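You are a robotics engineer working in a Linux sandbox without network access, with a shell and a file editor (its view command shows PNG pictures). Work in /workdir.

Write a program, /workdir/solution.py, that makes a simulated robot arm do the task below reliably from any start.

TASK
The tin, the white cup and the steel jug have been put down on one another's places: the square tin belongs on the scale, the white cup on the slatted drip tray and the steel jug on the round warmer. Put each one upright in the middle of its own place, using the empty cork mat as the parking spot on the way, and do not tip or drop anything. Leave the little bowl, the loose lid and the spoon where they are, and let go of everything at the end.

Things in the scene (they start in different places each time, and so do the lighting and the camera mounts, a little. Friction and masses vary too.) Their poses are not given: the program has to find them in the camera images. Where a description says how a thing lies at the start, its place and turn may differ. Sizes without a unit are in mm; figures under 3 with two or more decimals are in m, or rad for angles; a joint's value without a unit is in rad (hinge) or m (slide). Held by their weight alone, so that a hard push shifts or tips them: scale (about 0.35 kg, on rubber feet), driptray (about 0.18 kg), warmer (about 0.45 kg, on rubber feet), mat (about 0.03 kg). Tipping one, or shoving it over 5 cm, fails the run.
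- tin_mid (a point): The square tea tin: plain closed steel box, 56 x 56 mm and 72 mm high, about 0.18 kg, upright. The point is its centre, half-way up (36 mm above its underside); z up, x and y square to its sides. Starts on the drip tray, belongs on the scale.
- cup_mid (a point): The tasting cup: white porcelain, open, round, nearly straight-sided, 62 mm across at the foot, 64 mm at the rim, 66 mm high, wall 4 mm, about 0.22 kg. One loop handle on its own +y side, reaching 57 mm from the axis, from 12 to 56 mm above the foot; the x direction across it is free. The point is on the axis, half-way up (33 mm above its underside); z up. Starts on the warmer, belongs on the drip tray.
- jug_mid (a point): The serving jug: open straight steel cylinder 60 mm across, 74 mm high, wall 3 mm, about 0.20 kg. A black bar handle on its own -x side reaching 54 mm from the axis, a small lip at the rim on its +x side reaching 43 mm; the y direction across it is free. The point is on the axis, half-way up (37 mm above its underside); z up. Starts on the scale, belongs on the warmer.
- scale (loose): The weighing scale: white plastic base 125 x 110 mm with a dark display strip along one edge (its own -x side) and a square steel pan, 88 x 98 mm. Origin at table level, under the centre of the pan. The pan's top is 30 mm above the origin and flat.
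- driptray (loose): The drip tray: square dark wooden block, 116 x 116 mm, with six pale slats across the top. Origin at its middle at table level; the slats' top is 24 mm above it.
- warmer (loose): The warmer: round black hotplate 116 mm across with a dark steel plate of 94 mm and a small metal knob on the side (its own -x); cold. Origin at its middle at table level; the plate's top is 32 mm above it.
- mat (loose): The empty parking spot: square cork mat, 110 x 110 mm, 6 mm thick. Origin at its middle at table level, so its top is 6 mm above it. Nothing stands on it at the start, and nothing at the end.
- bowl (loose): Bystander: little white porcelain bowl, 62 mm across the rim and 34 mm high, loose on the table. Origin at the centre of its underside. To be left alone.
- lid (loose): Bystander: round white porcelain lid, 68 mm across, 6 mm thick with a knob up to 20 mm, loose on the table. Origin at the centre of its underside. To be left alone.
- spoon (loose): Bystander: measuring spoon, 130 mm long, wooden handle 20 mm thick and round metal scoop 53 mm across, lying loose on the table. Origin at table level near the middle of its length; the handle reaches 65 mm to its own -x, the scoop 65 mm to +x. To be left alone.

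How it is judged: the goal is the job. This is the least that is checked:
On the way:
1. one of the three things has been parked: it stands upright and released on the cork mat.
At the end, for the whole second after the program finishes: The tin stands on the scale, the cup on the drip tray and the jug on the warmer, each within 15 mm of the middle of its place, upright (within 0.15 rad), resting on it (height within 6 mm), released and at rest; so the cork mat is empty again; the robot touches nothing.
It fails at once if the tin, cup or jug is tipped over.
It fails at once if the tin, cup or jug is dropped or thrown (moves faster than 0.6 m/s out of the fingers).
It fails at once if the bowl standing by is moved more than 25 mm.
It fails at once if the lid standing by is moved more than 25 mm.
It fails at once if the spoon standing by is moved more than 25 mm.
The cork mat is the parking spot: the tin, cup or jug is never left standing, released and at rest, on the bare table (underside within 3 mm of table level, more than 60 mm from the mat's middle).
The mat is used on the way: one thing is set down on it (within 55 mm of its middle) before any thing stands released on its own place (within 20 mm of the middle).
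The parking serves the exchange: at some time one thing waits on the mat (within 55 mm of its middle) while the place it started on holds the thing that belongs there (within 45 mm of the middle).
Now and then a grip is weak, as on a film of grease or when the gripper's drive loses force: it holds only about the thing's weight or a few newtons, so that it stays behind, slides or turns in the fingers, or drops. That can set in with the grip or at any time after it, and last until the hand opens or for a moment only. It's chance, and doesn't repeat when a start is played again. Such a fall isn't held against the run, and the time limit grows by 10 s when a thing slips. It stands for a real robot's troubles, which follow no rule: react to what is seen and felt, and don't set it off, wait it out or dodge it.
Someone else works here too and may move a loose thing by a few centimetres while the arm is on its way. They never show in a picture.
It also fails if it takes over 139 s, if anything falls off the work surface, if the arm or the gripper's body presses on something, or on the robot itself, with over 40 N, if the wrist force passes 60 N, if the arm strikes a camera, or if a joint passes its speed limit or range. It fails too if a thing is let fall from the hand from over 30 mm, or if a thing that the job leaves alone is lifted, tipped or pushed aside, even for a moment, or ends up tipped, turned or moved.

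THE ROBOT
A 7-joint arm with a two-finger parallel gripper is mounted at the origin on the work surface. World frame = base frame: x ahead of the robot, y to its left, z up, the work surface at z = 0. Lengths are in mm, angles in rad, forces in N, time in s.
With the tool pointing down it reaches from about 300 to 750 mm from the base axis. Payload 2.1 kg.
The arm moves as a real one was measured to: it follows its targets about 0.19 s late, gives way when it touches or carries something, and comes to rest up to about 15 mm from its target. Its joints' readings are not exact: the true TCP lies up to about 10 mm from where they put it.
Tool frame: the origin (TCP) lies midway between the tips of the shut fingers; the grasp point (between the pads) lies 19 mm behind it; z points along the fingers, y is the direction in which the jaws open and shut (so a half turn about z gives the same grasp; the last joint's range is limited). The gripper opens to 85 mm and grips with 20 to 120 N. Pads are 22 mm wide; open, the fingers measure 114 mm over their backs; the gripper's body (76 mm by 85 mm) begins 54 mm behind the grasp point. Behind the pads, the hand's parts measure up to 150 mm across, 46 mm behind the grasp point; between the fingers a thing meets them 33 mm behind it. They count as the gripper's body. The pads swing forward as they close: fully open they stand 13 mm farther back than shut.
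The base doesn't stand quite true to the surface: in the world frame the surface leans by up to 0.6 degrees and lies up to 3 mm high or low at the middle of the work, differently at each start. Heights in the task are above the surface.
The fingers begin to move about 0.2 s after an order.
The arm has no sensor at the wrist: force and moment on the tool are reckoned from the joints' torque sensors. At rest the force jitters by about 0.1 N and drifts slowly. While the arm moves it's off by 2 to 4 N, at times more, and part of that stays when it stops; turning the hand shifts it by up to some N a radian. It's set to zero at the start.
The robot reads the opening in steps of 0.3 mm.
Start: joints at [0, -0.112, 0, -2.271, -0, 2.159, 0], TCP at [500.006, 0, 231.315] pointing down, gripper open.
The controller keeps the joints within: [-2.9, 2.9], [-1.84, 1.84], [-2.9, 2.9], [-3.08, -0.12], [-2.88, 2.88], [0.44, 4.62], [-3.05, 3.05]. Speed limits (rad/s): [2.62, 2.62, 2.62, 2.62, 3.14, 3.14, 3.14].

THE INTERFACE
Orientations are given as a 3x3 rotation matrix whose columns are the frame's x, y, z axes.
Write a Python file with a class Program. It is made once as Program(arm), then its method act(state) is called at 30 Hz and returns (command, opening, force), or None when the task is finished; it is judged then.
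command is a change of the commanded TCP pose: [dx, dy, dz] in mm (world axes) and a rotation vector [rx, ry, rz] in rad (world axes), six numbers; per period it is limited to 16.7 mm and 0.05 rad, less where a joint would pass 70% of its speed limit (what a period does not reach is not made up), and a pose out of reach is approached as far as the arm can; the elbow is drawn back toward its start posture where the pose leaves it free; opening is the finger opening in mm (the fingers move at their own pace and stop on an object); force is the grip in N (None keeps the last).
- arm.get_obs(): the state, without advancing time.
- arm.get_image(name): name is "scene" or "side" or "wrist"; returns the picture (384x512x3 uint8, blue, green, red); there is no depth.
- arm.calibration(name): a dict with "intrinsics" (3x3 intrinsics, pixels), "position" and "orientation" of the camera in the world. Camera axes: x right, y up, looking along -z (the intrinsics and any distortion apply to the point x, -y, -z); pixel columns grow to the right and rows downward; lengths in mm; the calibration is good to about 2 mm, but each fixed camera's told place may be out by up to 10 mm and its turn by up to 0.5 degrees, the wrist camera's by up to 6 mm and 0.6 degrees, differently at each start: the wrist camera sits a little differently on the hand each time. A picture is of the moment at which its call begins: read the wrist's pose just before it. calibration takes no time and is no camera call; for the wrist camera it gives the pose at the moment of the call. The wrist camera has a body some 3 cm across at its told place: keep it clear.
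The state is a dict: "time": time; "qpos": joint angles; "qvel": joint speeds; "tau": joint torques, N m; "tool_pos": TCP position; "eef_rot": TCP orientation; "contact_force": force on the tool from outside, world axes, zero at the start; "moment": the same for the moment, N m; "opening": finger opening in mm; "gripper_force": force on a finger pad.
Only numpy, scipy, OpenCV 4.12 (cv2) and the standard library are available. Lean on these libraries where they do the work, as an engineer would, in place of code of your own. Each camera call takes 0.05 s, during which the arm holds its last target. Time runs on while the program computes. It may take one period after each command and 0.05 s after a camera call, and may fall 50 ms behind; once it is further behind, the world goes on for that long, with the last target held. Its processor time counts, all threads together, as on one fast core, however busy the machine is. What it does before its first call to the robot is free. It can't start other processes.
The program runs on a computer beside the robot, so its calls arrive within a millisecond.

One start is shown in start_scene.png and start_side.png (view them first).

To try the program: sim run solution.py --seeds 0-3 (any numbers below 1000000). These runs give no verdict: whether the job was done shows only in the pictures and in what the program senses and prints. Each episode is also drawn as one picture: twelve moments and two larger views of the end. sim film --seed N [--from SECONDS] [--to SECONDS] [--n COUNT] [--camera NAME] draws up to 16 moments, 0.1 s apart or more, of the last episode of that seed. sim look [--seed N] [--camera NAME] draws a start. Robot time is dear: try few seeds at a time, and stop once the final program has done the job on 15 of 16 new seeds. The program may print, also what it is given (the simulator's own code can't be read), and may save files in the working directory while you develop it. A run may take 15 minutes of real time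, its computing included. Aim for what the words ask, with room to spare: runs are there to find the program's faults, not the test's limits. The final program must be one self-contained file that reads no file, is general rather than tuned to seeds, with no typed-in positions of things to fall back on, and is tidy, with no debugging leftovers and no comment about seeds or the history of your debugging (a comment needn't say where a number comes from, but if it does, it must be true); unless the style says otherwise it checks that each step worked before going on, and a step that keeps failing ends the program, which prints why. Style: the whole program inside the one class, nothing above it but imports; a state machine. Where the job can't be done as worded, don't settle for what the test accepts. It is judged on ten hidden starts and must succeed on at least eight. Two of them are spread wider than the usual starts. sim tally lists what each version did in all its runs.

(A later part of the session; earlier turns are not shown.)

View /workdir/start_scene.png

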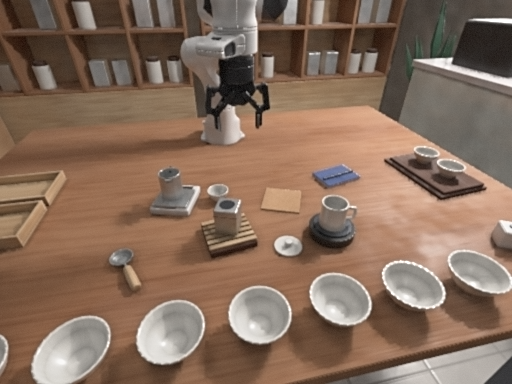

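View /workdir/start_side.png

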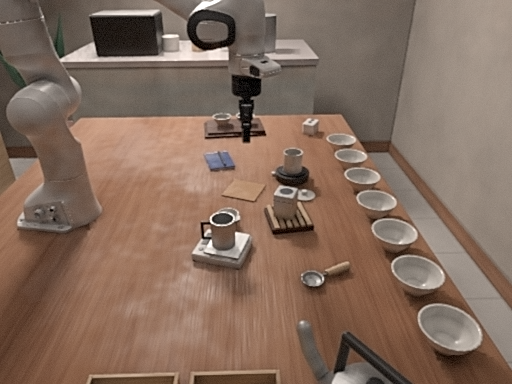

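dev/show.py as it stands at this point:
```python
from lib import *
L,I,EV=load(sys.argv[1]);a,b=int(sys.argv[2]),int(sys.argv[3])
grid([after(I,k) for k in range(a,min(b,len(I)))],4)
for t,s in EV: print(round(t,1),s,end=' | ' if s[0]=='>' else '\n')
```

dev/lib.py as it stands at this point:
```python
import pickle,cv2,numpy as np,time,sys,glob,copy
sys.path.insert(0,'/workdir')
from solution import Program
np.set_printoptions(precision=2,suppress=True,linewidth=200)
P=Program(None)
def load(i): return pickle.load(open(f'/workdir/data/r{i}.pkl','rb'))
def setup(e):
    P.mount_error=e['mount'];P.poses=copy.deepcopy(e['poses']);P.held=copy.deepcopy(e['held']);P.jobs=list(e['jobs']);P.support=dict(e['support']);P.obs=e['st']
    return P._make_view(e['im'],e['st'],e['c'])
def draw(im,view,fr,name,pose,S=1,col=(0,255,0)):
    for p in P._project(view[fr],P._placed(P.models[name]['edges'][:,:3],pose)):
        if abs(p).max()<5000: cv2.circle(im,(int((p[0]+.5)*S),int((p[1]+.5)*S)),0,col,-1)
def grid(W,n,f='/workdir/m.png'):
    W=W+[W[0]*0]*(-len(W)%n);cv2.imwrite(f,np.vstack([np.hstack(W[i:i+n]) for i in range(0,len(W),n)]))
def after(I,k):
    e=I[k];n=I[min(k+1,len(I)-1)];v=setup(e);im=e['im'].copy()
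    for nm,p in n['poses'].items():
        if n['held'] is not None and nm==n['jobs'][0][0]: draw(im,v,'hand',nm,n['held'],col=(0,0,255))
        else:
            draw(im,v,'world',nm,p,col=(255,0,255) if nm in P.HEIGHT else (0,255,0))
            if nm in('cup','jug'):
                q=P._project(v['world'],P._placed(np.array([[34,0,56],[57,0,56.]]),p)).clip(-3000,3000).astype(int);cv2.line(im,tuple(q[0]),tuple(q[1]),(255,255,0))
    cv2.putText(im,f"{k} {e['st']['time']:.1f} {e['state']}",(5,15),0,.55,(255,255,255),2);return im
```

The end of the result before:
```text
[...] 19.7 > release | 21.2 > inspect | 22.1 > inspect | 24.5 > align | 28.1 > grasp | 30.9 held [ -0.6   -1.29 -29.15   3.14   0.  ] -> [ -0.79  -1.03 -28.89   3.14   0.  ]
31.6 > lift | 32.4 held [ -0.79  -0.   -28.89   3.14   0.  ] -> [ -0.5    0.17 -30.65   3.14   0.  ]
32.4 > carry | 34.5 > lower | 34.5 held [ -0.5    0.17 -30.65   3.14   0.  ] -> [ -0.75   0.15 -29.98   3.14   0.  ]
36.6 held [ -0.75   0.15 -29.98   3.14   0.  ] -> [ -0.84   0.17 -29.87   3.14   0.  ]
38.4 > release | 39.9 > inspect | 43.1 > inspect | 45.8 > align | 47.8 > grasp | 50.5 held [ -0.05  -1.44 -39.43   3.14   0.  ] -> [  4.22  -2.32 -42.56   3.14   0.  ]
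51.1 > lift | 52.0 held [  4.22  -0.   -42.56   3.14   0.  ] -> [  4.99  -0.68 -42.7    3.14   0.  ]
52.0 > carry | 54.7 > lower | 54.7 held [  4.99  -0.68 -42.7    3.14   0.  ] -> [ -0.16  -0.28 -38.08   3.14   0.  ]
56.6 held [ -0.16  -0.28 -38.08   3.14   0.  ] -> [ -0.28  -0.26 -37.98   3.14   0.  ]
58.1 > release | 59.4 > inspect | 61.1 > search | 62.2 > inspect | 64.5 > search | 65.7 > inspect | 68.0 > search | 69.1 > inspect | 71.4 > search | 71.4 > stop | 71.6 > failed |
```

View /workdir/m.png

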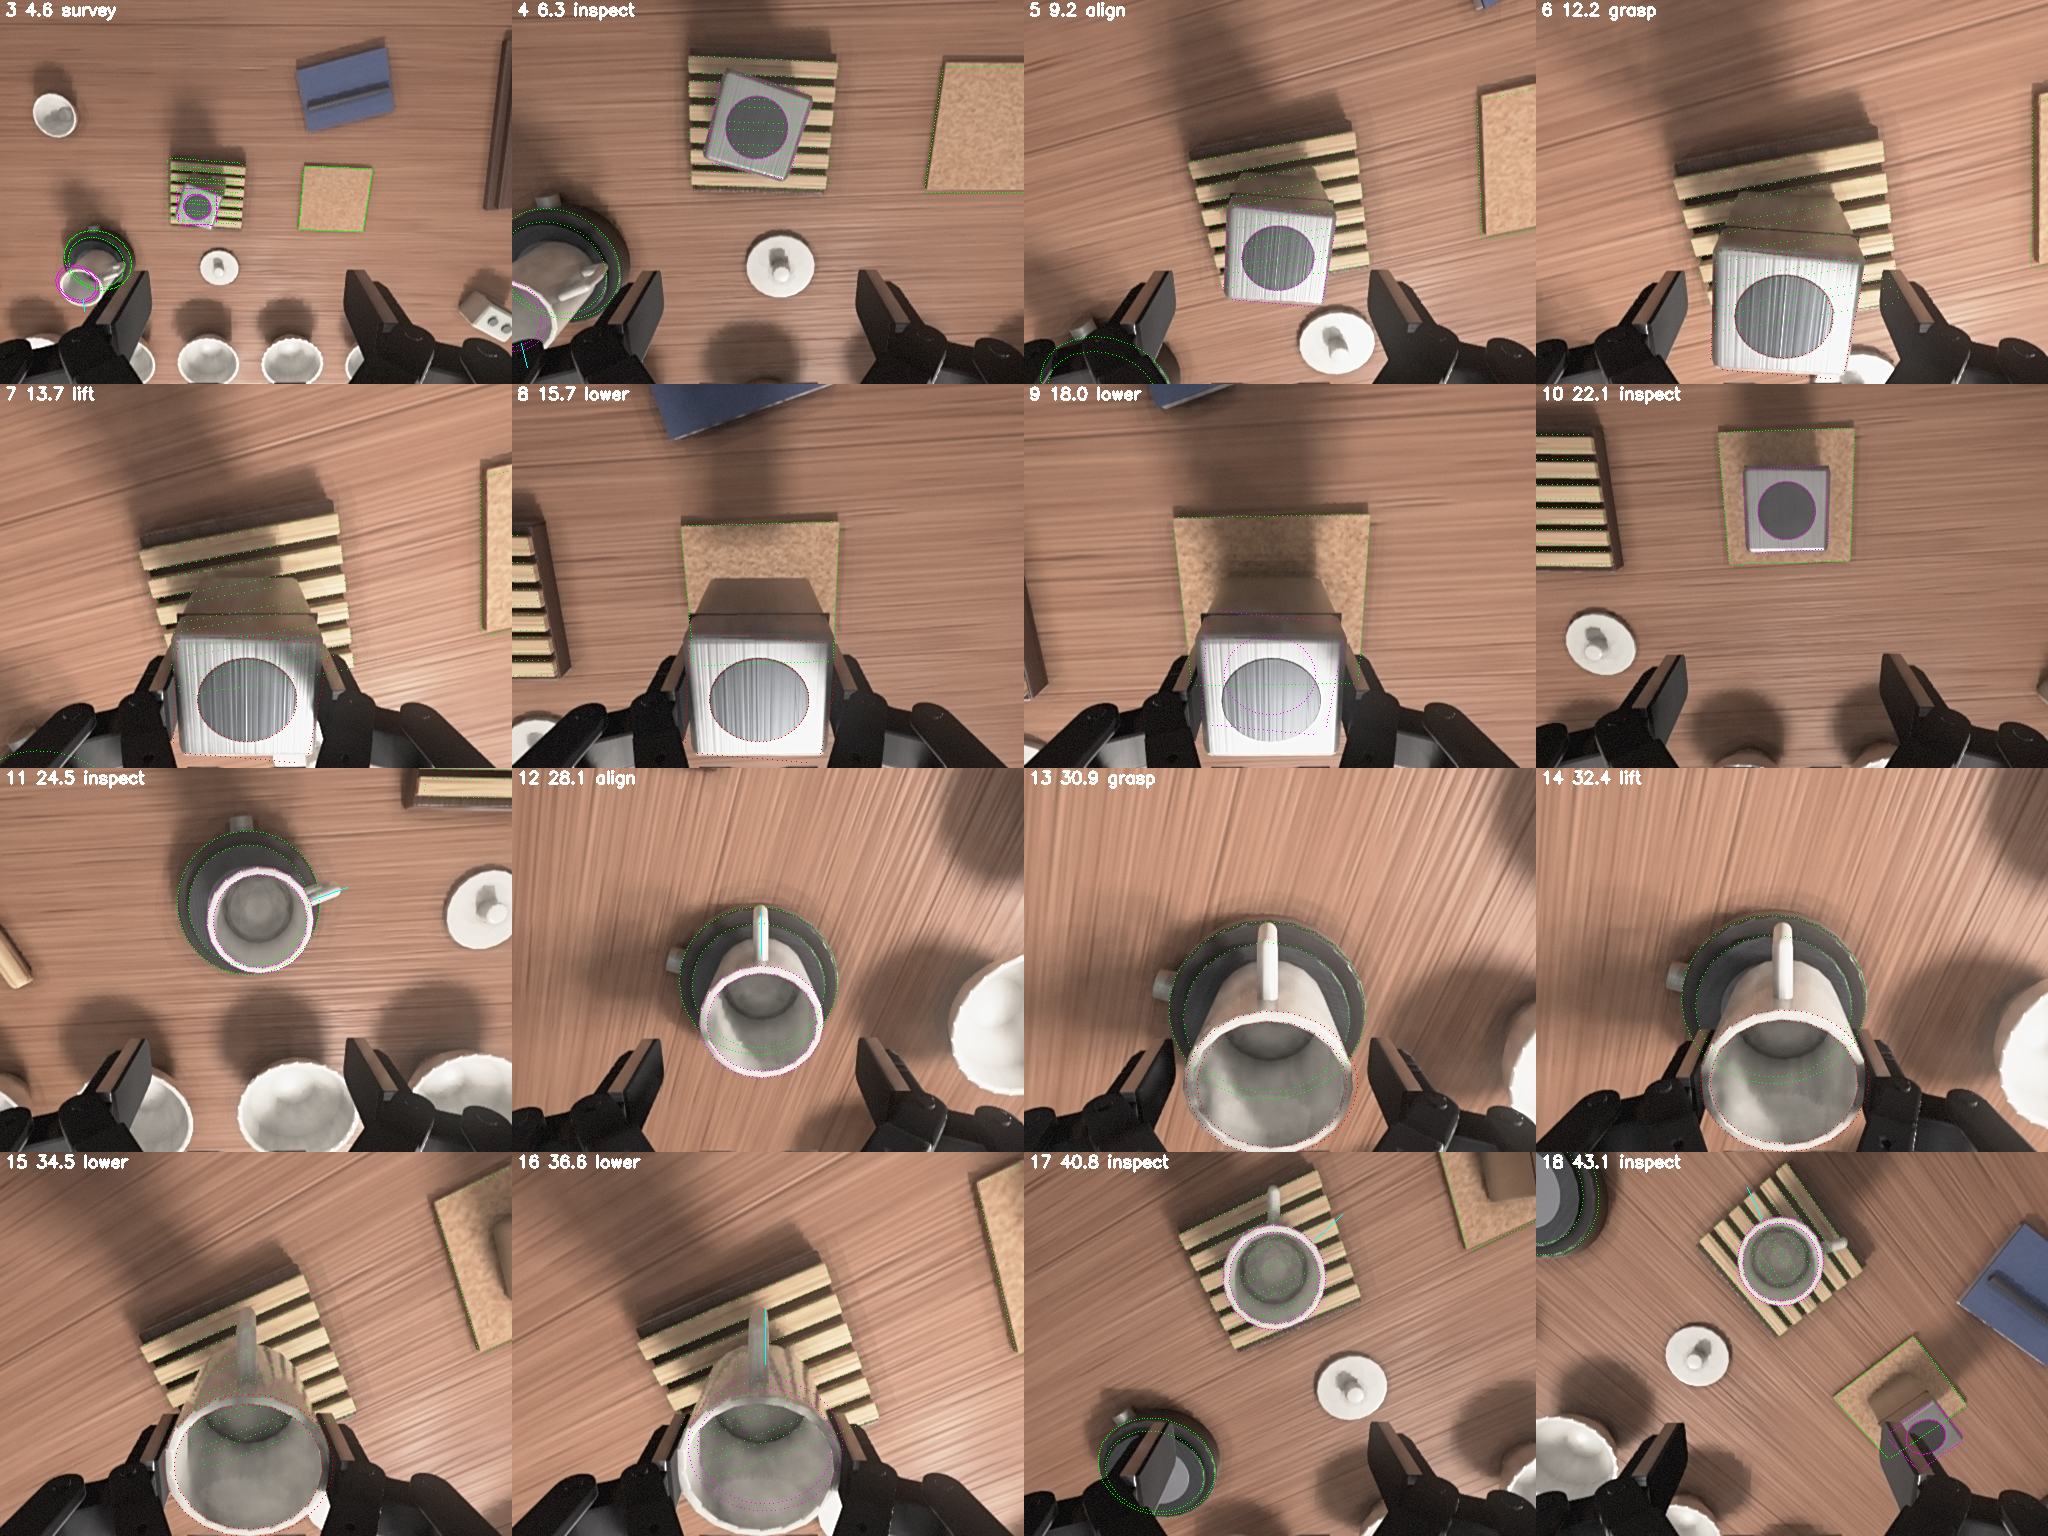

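```bash
cd /workdir; python3 dev/show.py 654617466705 19 31 >/dev/null; cp m.png m2.png; python3 dev/show.py 819817786704 18 34; cat > dev/pl.py <<'E'
from lib import *
L,I,EV=load(sys.argv[1]);a,b=float(sys.argv[2]),float(sys.argv[3]);n=int(sys.argv[4])
for st,s,ref,tr in [l for l in L if a<=l[0]['time']<=b][::n]:
    print(f"{st['time']:.2f} {s:8s}",ref[:3],st['tool_pos']-ref[:3],tr[:3],st['contact_force'],round(st['opening'],1),round(st['gripper_force'],1))
E
python3 dev/pl.py 654617466705 6.3 21 4
```

View /workdir/m2.png

View /workdir/m.png

```text
4.7 > inspect | 7.4 > align | 10.2 > grasp | 12.3 held [ -0.16   0.09 -38.38   1.62   0.  ] -> [ -0.7    0.6  -38.48   1.62   0.  ]
13.0 > lift | 13.8 held [ -0.7    0.   -38.48   1.62   0.  ] -> [ -1.31  -0.29 -36.89   1.62   0.  ]
13.8 > carry | 17.1 > lower | 17.1 held [ -1.31  -0.29 -36.89   1.62   0.  ] -> [ -1.33  -0.36 -36.75   1.62   0.  ]
19.4 held [ -1.33  -0.36 -36.75   1.62   0.  ] -> [ -1.33  -0.36 -36.78   1.62   0.  ]
20.8 > release | 22.3 > inspect | 23.2 > inspect | 24.7 > align | 28.6 > grasp | 31.5 held [ -0.78   0.77 -29.54  -0.     0.  ] -> [ -1.23   1.58 -28.86  -0.     0.  ]
32.1 > lift | 33.0 held [ -1.23   0.   -28.86  -0.     0.  ] -> [ -1.16   0.37 -30.01  -0.     0.  ]
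33.0 > carry | 36.7 > lower | 36.7 held [ -1.16   0.37 -30.01  -0.     0.  ] -> [ -0.87   0.43 -30.58  -0.     0.  ]
39.6 held [ -0.87   0.43 -30.58  -0.     0.  ] -> [ -0.84   0.39 -30.63  -0.     0.  ]
41.7 > release | 43.1 > inspect | 44.0 > inspect | 45.5 > align | 48.1 > grasp | 51.3 held [ -0.98  -0.45 -37.71   3.14   0.  ] -> [ -1.53   0.3  -37.14   3.14   0.  ]
52.1 > lift | 52.9 held [ -1.53   0.   -37.14   3.14   0.  ] -> [ -1.82  -0.06 -38.69   3.14   0.  ]
52.9 > carry | 55.5 > lower | 55.5 held [ -1.82  -0.06 -38.69   3.14   0.  ] -> [ -1.68  -0.1  -38.92   3.14   0.  ]
57.7 held [ -1.68  -0.1  -38.92   3.14   0.  ] -> [ -1.63  -0.06 -39.01   3.14   0.  ]
59.8 > release | 61.1 > inspect | 62.0 > inspect | 63.3 > align | 65.6 > grasp | 67.2 held [ -0.36   0.05 -36.93   1.51   0.  ] -> [ -2.95  -0.13 -33.93   1.51   0.  ]
67.9 > lift | 68.7 held [ -2.95  -0.   -33.93   1.51   0.  ] -> [ -3.95  -0.27 -33.7    1.51   0.  ]
68.7 > carry | 70.6 > lower | 70.6 held [ -3.95  -0.27 -33.7    1.51   0.  ] -> [ -3.95  -0.27 -33.79   1.51   0.  ]
72.0 held [ -3.95  -0.27 -33.79   1.51   0.  ] -> [ -3.95  -0.27 -33.8    1.51   0.  ]
73.6 > release | 75.0 > inspect | 75.9 > inspect | 77.8 > inspect | 80.0 > inspect | 81.6 > finish | 82.3 > done | 6.33 align    [622.76 121.68 164.12] [-2.31  3.6   1.3 ] [4.5  0.52 2.19] [-1.81  2.22 -0.86] 84.9 0.0
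6.68 align    [614.2  122.12 163.  ] [8.71 1.81 3.71] [ 4.45 -0.15  1.45] [ 0.17  2.03 -0.46] 84.9 0.0
6.82 align    [590.78 123.3  159.96] [32.59  0.36  6.44] [ 4.32 -0.36  1.33] [1.04 2.49 0.28] 84.9 0.0
6.95 align    [567.36 124.49 156.91] [50.22 -0.63  4.33] [ 4.08 -0.4   1.33] [2.24 1.51 1.98] 84.9 0.0
7.08 align    [558.8  124.92 155.79] [41.02  0.98 -1.72] [ 3.71 -0.43  1.33] [ 0.48  0.06 -0.87] 84.9 0.0
7.22 align    [558.7  124.92 152.94] [21.48  3.31 -1.73] [ 2.76 -0.57  1.33] [ 0.22  0.57 -0.11] 84.9 0.0
7.35 align    [558.7  124.92 135.32] [10.8   3.19 17.34] [ 0.66 -1.12  1.33] [-0.14  0.21  0.83] 84.9 0.0
7.48 align    [558.7  124.92 117.7 ] [ 7.55  1.09 30.93] [-1.24 -1.57  1.33] [-0.4   1.81  1.94] 84.9 0.0
7.62 align    [558.7  124.92 114.86] [ 3.27 -1.57 19.43] [-2.24 -1.45  1.33] [-0.14  1.19 -0.29] 84.9 0.0
7.75 align    [558.7  124.92 114.86] [-1.32 -3.01  5.3 ] [-2.28 -0.75  1.33] [ 1.14 -0.19  1.23] 84.9 0.0
7.88 align    [558.7  124.92 114.86] [-2.71 -2.84  0.6 ] [-1.51  0.18  1.29] [0.63 0.07 0.47] 84.9 0.0
8.02 align    [558.7  124.92 114.86] [-2.43 -2.01  0.7 ] [-0.69  0.93  1.08] [ 1.48 -0.65  1.38] 84.9 0.0
8.15 align    [558.7  124.92 114.86] [-2.11 -1.33  0.84] [0.02 1.42 0.83] [0.85 0.21 1.98] 84.9 0.0
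8.28 align    [558.7  124.92 114.86] [-1.87 -1.04  0.93] [0.64 1.78 0.54] [0.37 0.04 1.7 ] 84.9 0.0
8.42 align    [558.7  124.92 114.86] [-1.69 -1.06  0.98] [1.2  2.11 0.23] [0.28 0.01 1.59] 84.9 0.0
8.55 align    [558.7  124.92 114.86] [-1.58 -1.18  1.  ] [ 1.72  2.47 -0.09] [0.03 0.03 1.78] 84.9 0.0
8.68 align    [558.7  124.92 114.86] [-1.53 -1.27  1.01] [ 2.22  2.87 -0.41] [-0.13  0.03  1.68] 84.9 0.0
8.82 align    [558.7  124.92 114.86] [-1.53 -1.27  1.01] [ 2.71  3.28 -0.73] [-0.21  0.05  1.74] 84.9 0.0
8.95 align    [558.7  124.92 114.86] [-1.54 -1.24  1.01] [ 3.2   3.68 -1.06] [-0.28  0.13  1.67] 84.9 0.0
9.08 align    [558.7  124.92 114.86] [-1.49 -1.2   1.04] [ 3.68  4.07 -1.38] [-0.07 -0.1   1.64] 84.9 0.0
9.44 grasp    [558.7  124.93 114.66] [-0.71 -0.75  0.87] [ 4.03  4.38 -1.66] [-0.61  0.24  1.5 ] 84.9 0.0
9.57 grasp    [558.69 124.99 112.68] [-0.58 -0.68  2.66] [ 4.23  4.6  -1.81] [-0.33  0.58  1.8 ] 84.9 0.0
9.71 grasp    [558.66 125.12 107.86] [-0.47 -0.59  6.81] [ 4.4   4.75 -1.81] [-0.02  1.09  2.2 ] 84.9 0.0
9.84 grasp    [558.61 125.33 100.41] [-0.09 -0.41 11.9 ] [ 4.5   4.83 -1.81] [-1.46  0.36  1.75] 84.9 0.0
9.97 grasp    [558.56 125.58  91.43] [ 0.61 -0.15 15.83] [ 4.43  4.8  -1.81] [-1.54 -0.38 -0.27] 84.9 0.0
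10.11 grasp    [558.5  125.84  82.45] [ 1.33  0.14 17.  ] [ 4.17  4.69 -1.81] [-0.24  0.02  1.59] 84.9 0.0
10.24 grasp    [558.46 126.05  75.  ] [ 1.83  0.39 15.05] [ 3.75  4.52 -1.81] [-0.12  0.23 -0.18] 84.9 0.0
10.38 grasp    [558.43 126.18  70.18] [ 2.02  0.6  10.65] [ 3.24  4.31 -1.81] [0.44 0.06 1.06] 84.9 0.0
10.51 grasp    [558.42 126.24  68.2 ] [1.99 0.74 5.31] [ 2.66  4.06 -1.81] [1.25 2.11 1.33] 84.9 0.0
10.64 grasp    [558.42 126.25  68.  ] [1.93 0.81 1.22] [ 2.06  3.8  -1.81] [ 0.43  0.81 -0.06] 84.9 0.0
10.78 grasp    [558.42 126.25  68.  ] [ 2.01  0.81 -0.02] [ 1.43  3.54 -1.81] [0.67 0.17 0.25] 84.9 0.0
10.91 grasp    [558.42 126.25  68.  ] [2.31 0.84 0.07] [ 0.73  3.27 -1.82] [1.22 0.59 0.19] 84.9 0.0
11.04 grasp    [558.42 126.25  68.  ] [2.51 0.86 0.12] [-0.05  3.   -1.85] [ 1.31  0.86 -0.1 ] 84.9 0.0
11.18 grasp    [558.42 126.25  68.  ] [ 2.46  0.83 -0.06] [-0.86  2.73 -1.86] [1.39 0.69 0.26] 84.9 0.0
11.31 grasp    [558.42 126.25  68.  ] [ 2.03  0.71 -0.6 ] [-1.56  2.48 -1.74] [ 1.11 -0.28 -0.23] 84.9 0.0
11.44 grasp    [558.42 126.25  68.  ] [ 1.5   0.56 -1.2 ] [-2.11  2.29 -1.43] [ 1.32 -0.23  0.1 ] 84.9 0.0
11.57 grasp    [558.42 126.25  68.  ] [ 1.12  0.43 -1.63] [-2.51  2.13 -0.95] [ 1.86 -0.13  0.08] 84.9 0.0
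11.71 grasp    [558.42 126.25  68.  ] [ 0.93  0.36 -1.84] [-2.82  2.01 -0.38] [ 1.52 -0.37 -0.13] 84.9 0.0
11.84 grasp    [558.42 126.25  68.  ] [ 0.89  0.32 -1.88] [-3.11  1.9   0.22] [ 1.42 -0.51 -0.25] 84.9 0.0
11.97 grasp    [558.42 126.25  68.  ] [ 0.91  0.31 -1.88] [-3.4   1.8   0.82] [ 1.49 -0.46 -0.23] 84.9 0.0
12.11 grasp    [558.42 126.25  68.  ] [ 0.92  0.29 -1.88] [-3.69  1.71  1.42] [ 1.48 -0.64 -0.18] 84.9 0.0
12.29 grasp    [558.42 126.25  68.  ] [ 0.93  0.28 -1.88] [-3.76  1.69  1.57] [ 1.52 -0.5  -0.06] 84.9 0.0
12.43 grasp    [558.42 126.25  68.  ] [ 0.93  0.27 -1.88] [-3.76  1.69  1.57] [ 1.45 -0.56 -0.01] 84.9 0.0
12.56 grasp    [558.42 126.25  68.  ] [ 0.95  0.26 -1.87] [-3.76  1.69  1.57] [ 1.44 -0.53  0.19] 68.2 0.0
12.69 grasp    [558.42 126.25  68.  ] [1.8  0.45 0.  ] [-3.76  1.69  1.57] [ 0.4   0.36 -0.4 ] 56.0 63.4
12.82 lift     [558.42 126.25  68.03] [ 0.24  0.1  -0.83] [-3.78  1.68  1.63] [ 0.23  0.42 -1.8 ] 56.0 63.5
12.96 lift     [558.42 126.25  70.88] [-0.41 -0.08 -4.18] [-3.65  1.7   1.94] [ 0.5   0.87 -0.4 ] 56.0 63.7
13.09 lift     [558.42 126.25  77.85] [ -0.34  -0.06 -11.01] [-3.53  1.72  1.94] [ 0.51  0.83 -2.18] 55.2 66.7
13.22 lift     [558.42 126.25  83.22] [  0.16   0.04 -15.26] [-3.49  1.73  1.94] [-0.36  0.87 -2.4 ] 55.8 22.9
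13.36 lift     [558.42 126.25  84.  ] [  2.1    0.39 -11.76] [-3.88  1.66  1.94] [ 0.54  0.17 -1.79] 55.8 22.5
13.49 lift     [558.42 126.25  84.  ] [ 4.13  0.8  -7.13] [-4.96  1.45  1.94] [ 0.11  1.55 -0.97] 55.8 22.4
13.62 lift     [558.42 126.25  84.  ] [ 4.82  0.98 -5.38] [-6.45  1.15  2.82] [ 0.26  0.85 -2.49] 55.8 22.4
13.81 carry    [558.42 126.25  89.88] [  3.37   0.66 -11.77] [-7.71  0.9   3.7 ] [ 1.23  1.46 -3.3 ] 55.8 22.4
13.94 carry    [558.42 126.25 101.46] [  1.65   0.21 -22.44] [-8.42  0.77  3.7 ] [ 0.3   1.36 -4.78] 55.8 22.4
14.07 carry    [558.44 126.49 102.54] [ -0.58  -0.7  -16.92] [-8.48  0.83  3.7 ] [-0.41  1.65 -2.73] 55.8 22.5
14.21 carry    [558.88 131.81 102.54] [-1.59 -6.22 -7.67] [-8.19  1.01  3.7 ] [ 1.4   1.44 -2.42] 55.8 22.5
14.34 carry    [560.23 147.9  102.54] [ -3.03 -20.96  -3.12] [-7.99  1.13  3.78] [-1.21 -0.67 -2.13] 55.8 22.5
14.47 carry    [562.55 175.44 102.54] [ -6.76 -41.72  -2.63] [-7.88  1.26  3.91] [-0.6  -1.34 -2.88] 55.8 22.5
14.61 carry    [565.56 211.35 102.54] [-11.48 -59.43  -0.31] [-7.79  1.37  3.94] [ 0.74 -1.15 -2.69] 55.8 22.5
14.74 carry    [568.83 250.32 102.54] [-14.86 -66.48   3.  ] [-7.72  1.44  3.92] [ 0.42 -0.98 -2.35] 55.8 22.5
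14.88 carry    [571.85 286.23 102.54] [-17.3  -62.1    5.23] [-7.64  1.49  3.9 ] [ 0.03  0.63 -2.01] 55.8 22.5
15.01 carry    [574.16 313.77 102.54] [-18.76 -48.69   5.88] [-7.54  1.53  3.85] [-0.2  -0.87 -2.21] 55.8 22.5
15.14 carry    [575.51 329.86 102.54] [-18.37 -30.4    5.22] [-7.37  1.55  3.79] [ 0.52  0.39 -2.  ] 55.8 22.5
15.28 carry    [575.96 335.18 102.54] [-16.18 -11.91   3.64] [-6.97  1.57  3.69] [-0.52  1.79 -3.34] 55.8 22.5
15.41 carry    [575.98 335.43 102.54] [-13.19   0.16   1.73] [-5.84  1.45  3.51] [ 0.51  1.6  -1.95] 55.8 22.4
15.54 carry    [575.98 335.43 102.54] [-10.35   3.24   0.27] [-2.97  0.69  3.33] [ 0.43  0.29 -2.86] 55.8 22.4
15.68 carry    [575.98 335.43 102.54] [-7.39  1.85 -0.12] [-0.28 -0.11  3.35] [-0.61  0.57 -2.28] 55.8 22.4
15.96 lower    [576.03 335.78  98.74] [-2.18 -0.74  4.34] [ 0.83 -0.1   3.26] [-2.2   1.53 -2.83] 55.8 22.4
16.09 lower    [576.25 337.22  83.47] [-1.77 -1.93 18.79] [ 1.33 -0.02  3.26] [-1.85 -0.07 -1.04] 55.8 22.4
16.23 lower    [576.49 338.83  66.35] [-3.24 -3.83 29.96] [1.81 0.15 3.26] [0.11 0.58 0.05] 55.8 22.4
16.36 lower    [576.59 339.45  59.78] [-6.28 -4.96 22.71] [2.77 0.7  3.26] [-0.05  0.16 -1.09] 55.8 22.5
16.49 lower    [576.59 339.46  59.7 ] [-6.78 -3.91  7.21] [4.42 1.65 3.26] [ 0.29  1.5  -2.44] 55.8 22.5
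16.62 lower    [576.59 339.46  59.7 ] [-5.33 -2.7  -1.09] [6.27 2.61 3.26] [-0.48  1.95 -1.06] 55.8 22.5
16.76 lower    [576.59 339.46  59.7 ] [-2.37 -1.51 -1.36] [7.4  3.23 3.8 ] [-0.36  0.61 -1.66] 55.8 22.5
16.89 lower    [576.59 339.46  59.7 ] [ 0.68 -0.32  0.51] [7.53 3.47 3.85] [-0.28  0.59 -2.23] 55.8 22.4
17.02 lower    [576.59 339.46  59.7 ] [2.39 0.33 1.18] [6.93 3.43 3.52] [-1.11 -0.06 -1.79] 55.8 22.5
17.16 lower    [576.59 339.46  59.7 ] [3.16 0.67 1.42] [6.   3.25 3.09] [-1.02  1.08 -1.37] 55.8 22.5
17.29 lower    [576.59 339.46  59.7 ] [3.52 0.86 1.53] [4.91 2.99 2.61] [-1.09  1.16 -1.46] 55.8 22.5
17.43 lower    [576.59 339.46  59.7 ] [3.66 0.92 1.56] [3.75 2.7  2.12] [-0.71  1.2  -1.91] 55.8 22.5
17.56 lower    [576.59 339.46  59.7 ] [3.71 0.87 1.51] [2.56 2.42 1.62] [-0.87  1.33 -1.75] 55.8 22.5
17.69 lower    [576.59 339.46  59.7 ] [3.45 0.65 0.95] [1.42 2.18 1.23] [-0.56  1.58 -2.35] 55.8 22.5
17.82 lower    [576.59 339.46  59.7 ] [ 2.85  0.24 -0.09] [0.43 2.05 1.13] [-0.05  3.09 -0.97] 55.8 22.5
17.96 lower    [575.9  339.71  59.1 ] [ 2.9  -0.41 -0.48] [-0.35  2.05  1.28] [-0.29  2.51 -1.31] 55.8 22.5
18.25 lower    [575.9  339.71  56.7 ] [ 2.32 -0.7   1.01] [-1.11  2.28  1.28] [ 0.4   1.52 -0.63] 55.8 22.5
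18.38 lower    [575.9  339.71  54.3 ] [ 1.73 -0.59  2.45] [-1.75  2.48  1.28] [-0.21  1.27 -0.09] 55.8 22.5
18.52 lower    [575.9  339.71  51.9 ] [ 0.52 -0.66  3.17] [-2.06  2.68  1.28] [-0.34  1.37 -0.88] 55.8 22.5
18.65 lower    [575.9  339.71  49.5 ] [-0.69 -0.86  3.89] [-1.98  2.92  1.28] [ 0.94  0.78 -1.1 ] 55.8 22.5
18.78 lower    [575.9  339.71  47.1 ] [-1.44 -1.05  4.76] [-1.6   3.23  1.28] [ 0.75  0.45 -2.14] 55.8 22.5
18.92 lower    [575.9  339.71  44.7 ] [-1.59 -1.05  5.28] [-1.11  3.57  1.28] [ 1.22 -0.49 -0.73] 55.8 22.5
19.05 lower    [575.9  339.71  42.3 ] [-1.31 -1.09  6.86] [-1.11  3.57  1.28] [ 0.66 -1.7   1.38] 55.8 21.1
19.18 lower    [575.9  339.71  39.9 ] [-1.24 -1.04  9.21] [-1.11  3.57  1.28] [ 0.17 -2.03  2.6 ] 55.8 21.2
19.32 lower    [575.9  339.71  37.5 ] [-1.09 -0.99 11.43] [-1.11  3.57  1.28] [ 0.6  -1.84  2.95] 55.8 21.4
19.45 lower    [575.9  339.71  35.1 ] [-0.57 -1.03 12.73] [-1.11  3.57  1.28] [ 0.73 -2.49  2.85] 55.8 22.2
19.58 lower    [575.9  339.71  32.7 ] [ 0.21 -0.89 14.23] [-1.11  3.57  1.28] [-1.29 -2.28  4.39] 55.2 64.6
19.72 release  [575.9  339.71  44.94] [ 0.26 -0.86  2.  ] [-1.11  3.57  1.28] [-1.27 -2.14  5.85] 55.2 64.6
19.85 release  [575.9  339.71  44.94] [ 0.29 -0.79  2.12] [-1.11  3.57  1.28] [-0.14 -2.09  2.96] 55.2 64.1
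19.98 release  [575.9  339.71  44.94] [ 0.18 -0.68  2.05] [-1.11  3.57  1.28] [ 0.1  -1.23  0.29] 63.4 0.0
20.12 release  [575.9  339.71  44.94] [-0.14 -0.14  2.04] [-1.11  3.57  1.28] [ 0.09 -1.02 -0.32] 81.5 0.0
20.25 release  [575.9  339.71  44.94] [-0.3   0.13  2.04] [-1.11  3.57  1.28] [-0.08 -1.01 -0.31] 84.9 0.0
20.38 release  [575.9  339.71  46.2 ] [-0.29  0.11  0.77] [-1.04  3.54  0.79] [ 0.3  -0.56 -0.7 ] 84.9 0.0
20.52 release  [575.9  339.71  57.43] [ -0.24   0.01 -10.46] [-0.95  3.52  0.79] [ 0.28 -0.75 -0.63] 84.9 0.0
20.65 release  [575.9  339.71  81.75] [  0.46   0.35 -33.7 ] [-0.95  3.5   0.79] [ 0.51 -1.84 -0.46] 84.9 0.0
20.78 release  [575.9  339.71 113.3 ] [  4.06   2.27 -55.2 ] [-1.31  3.29  0.79] [ 0.43 -0.94 -1.67] 84.9 0.0
20.92 release  [575.9  339.71 142.33] [  6.26   3.04 -59.93] [-1.84  3.02  0.79] [-0.88  0.96 -1.93] 84.9 0.0
```

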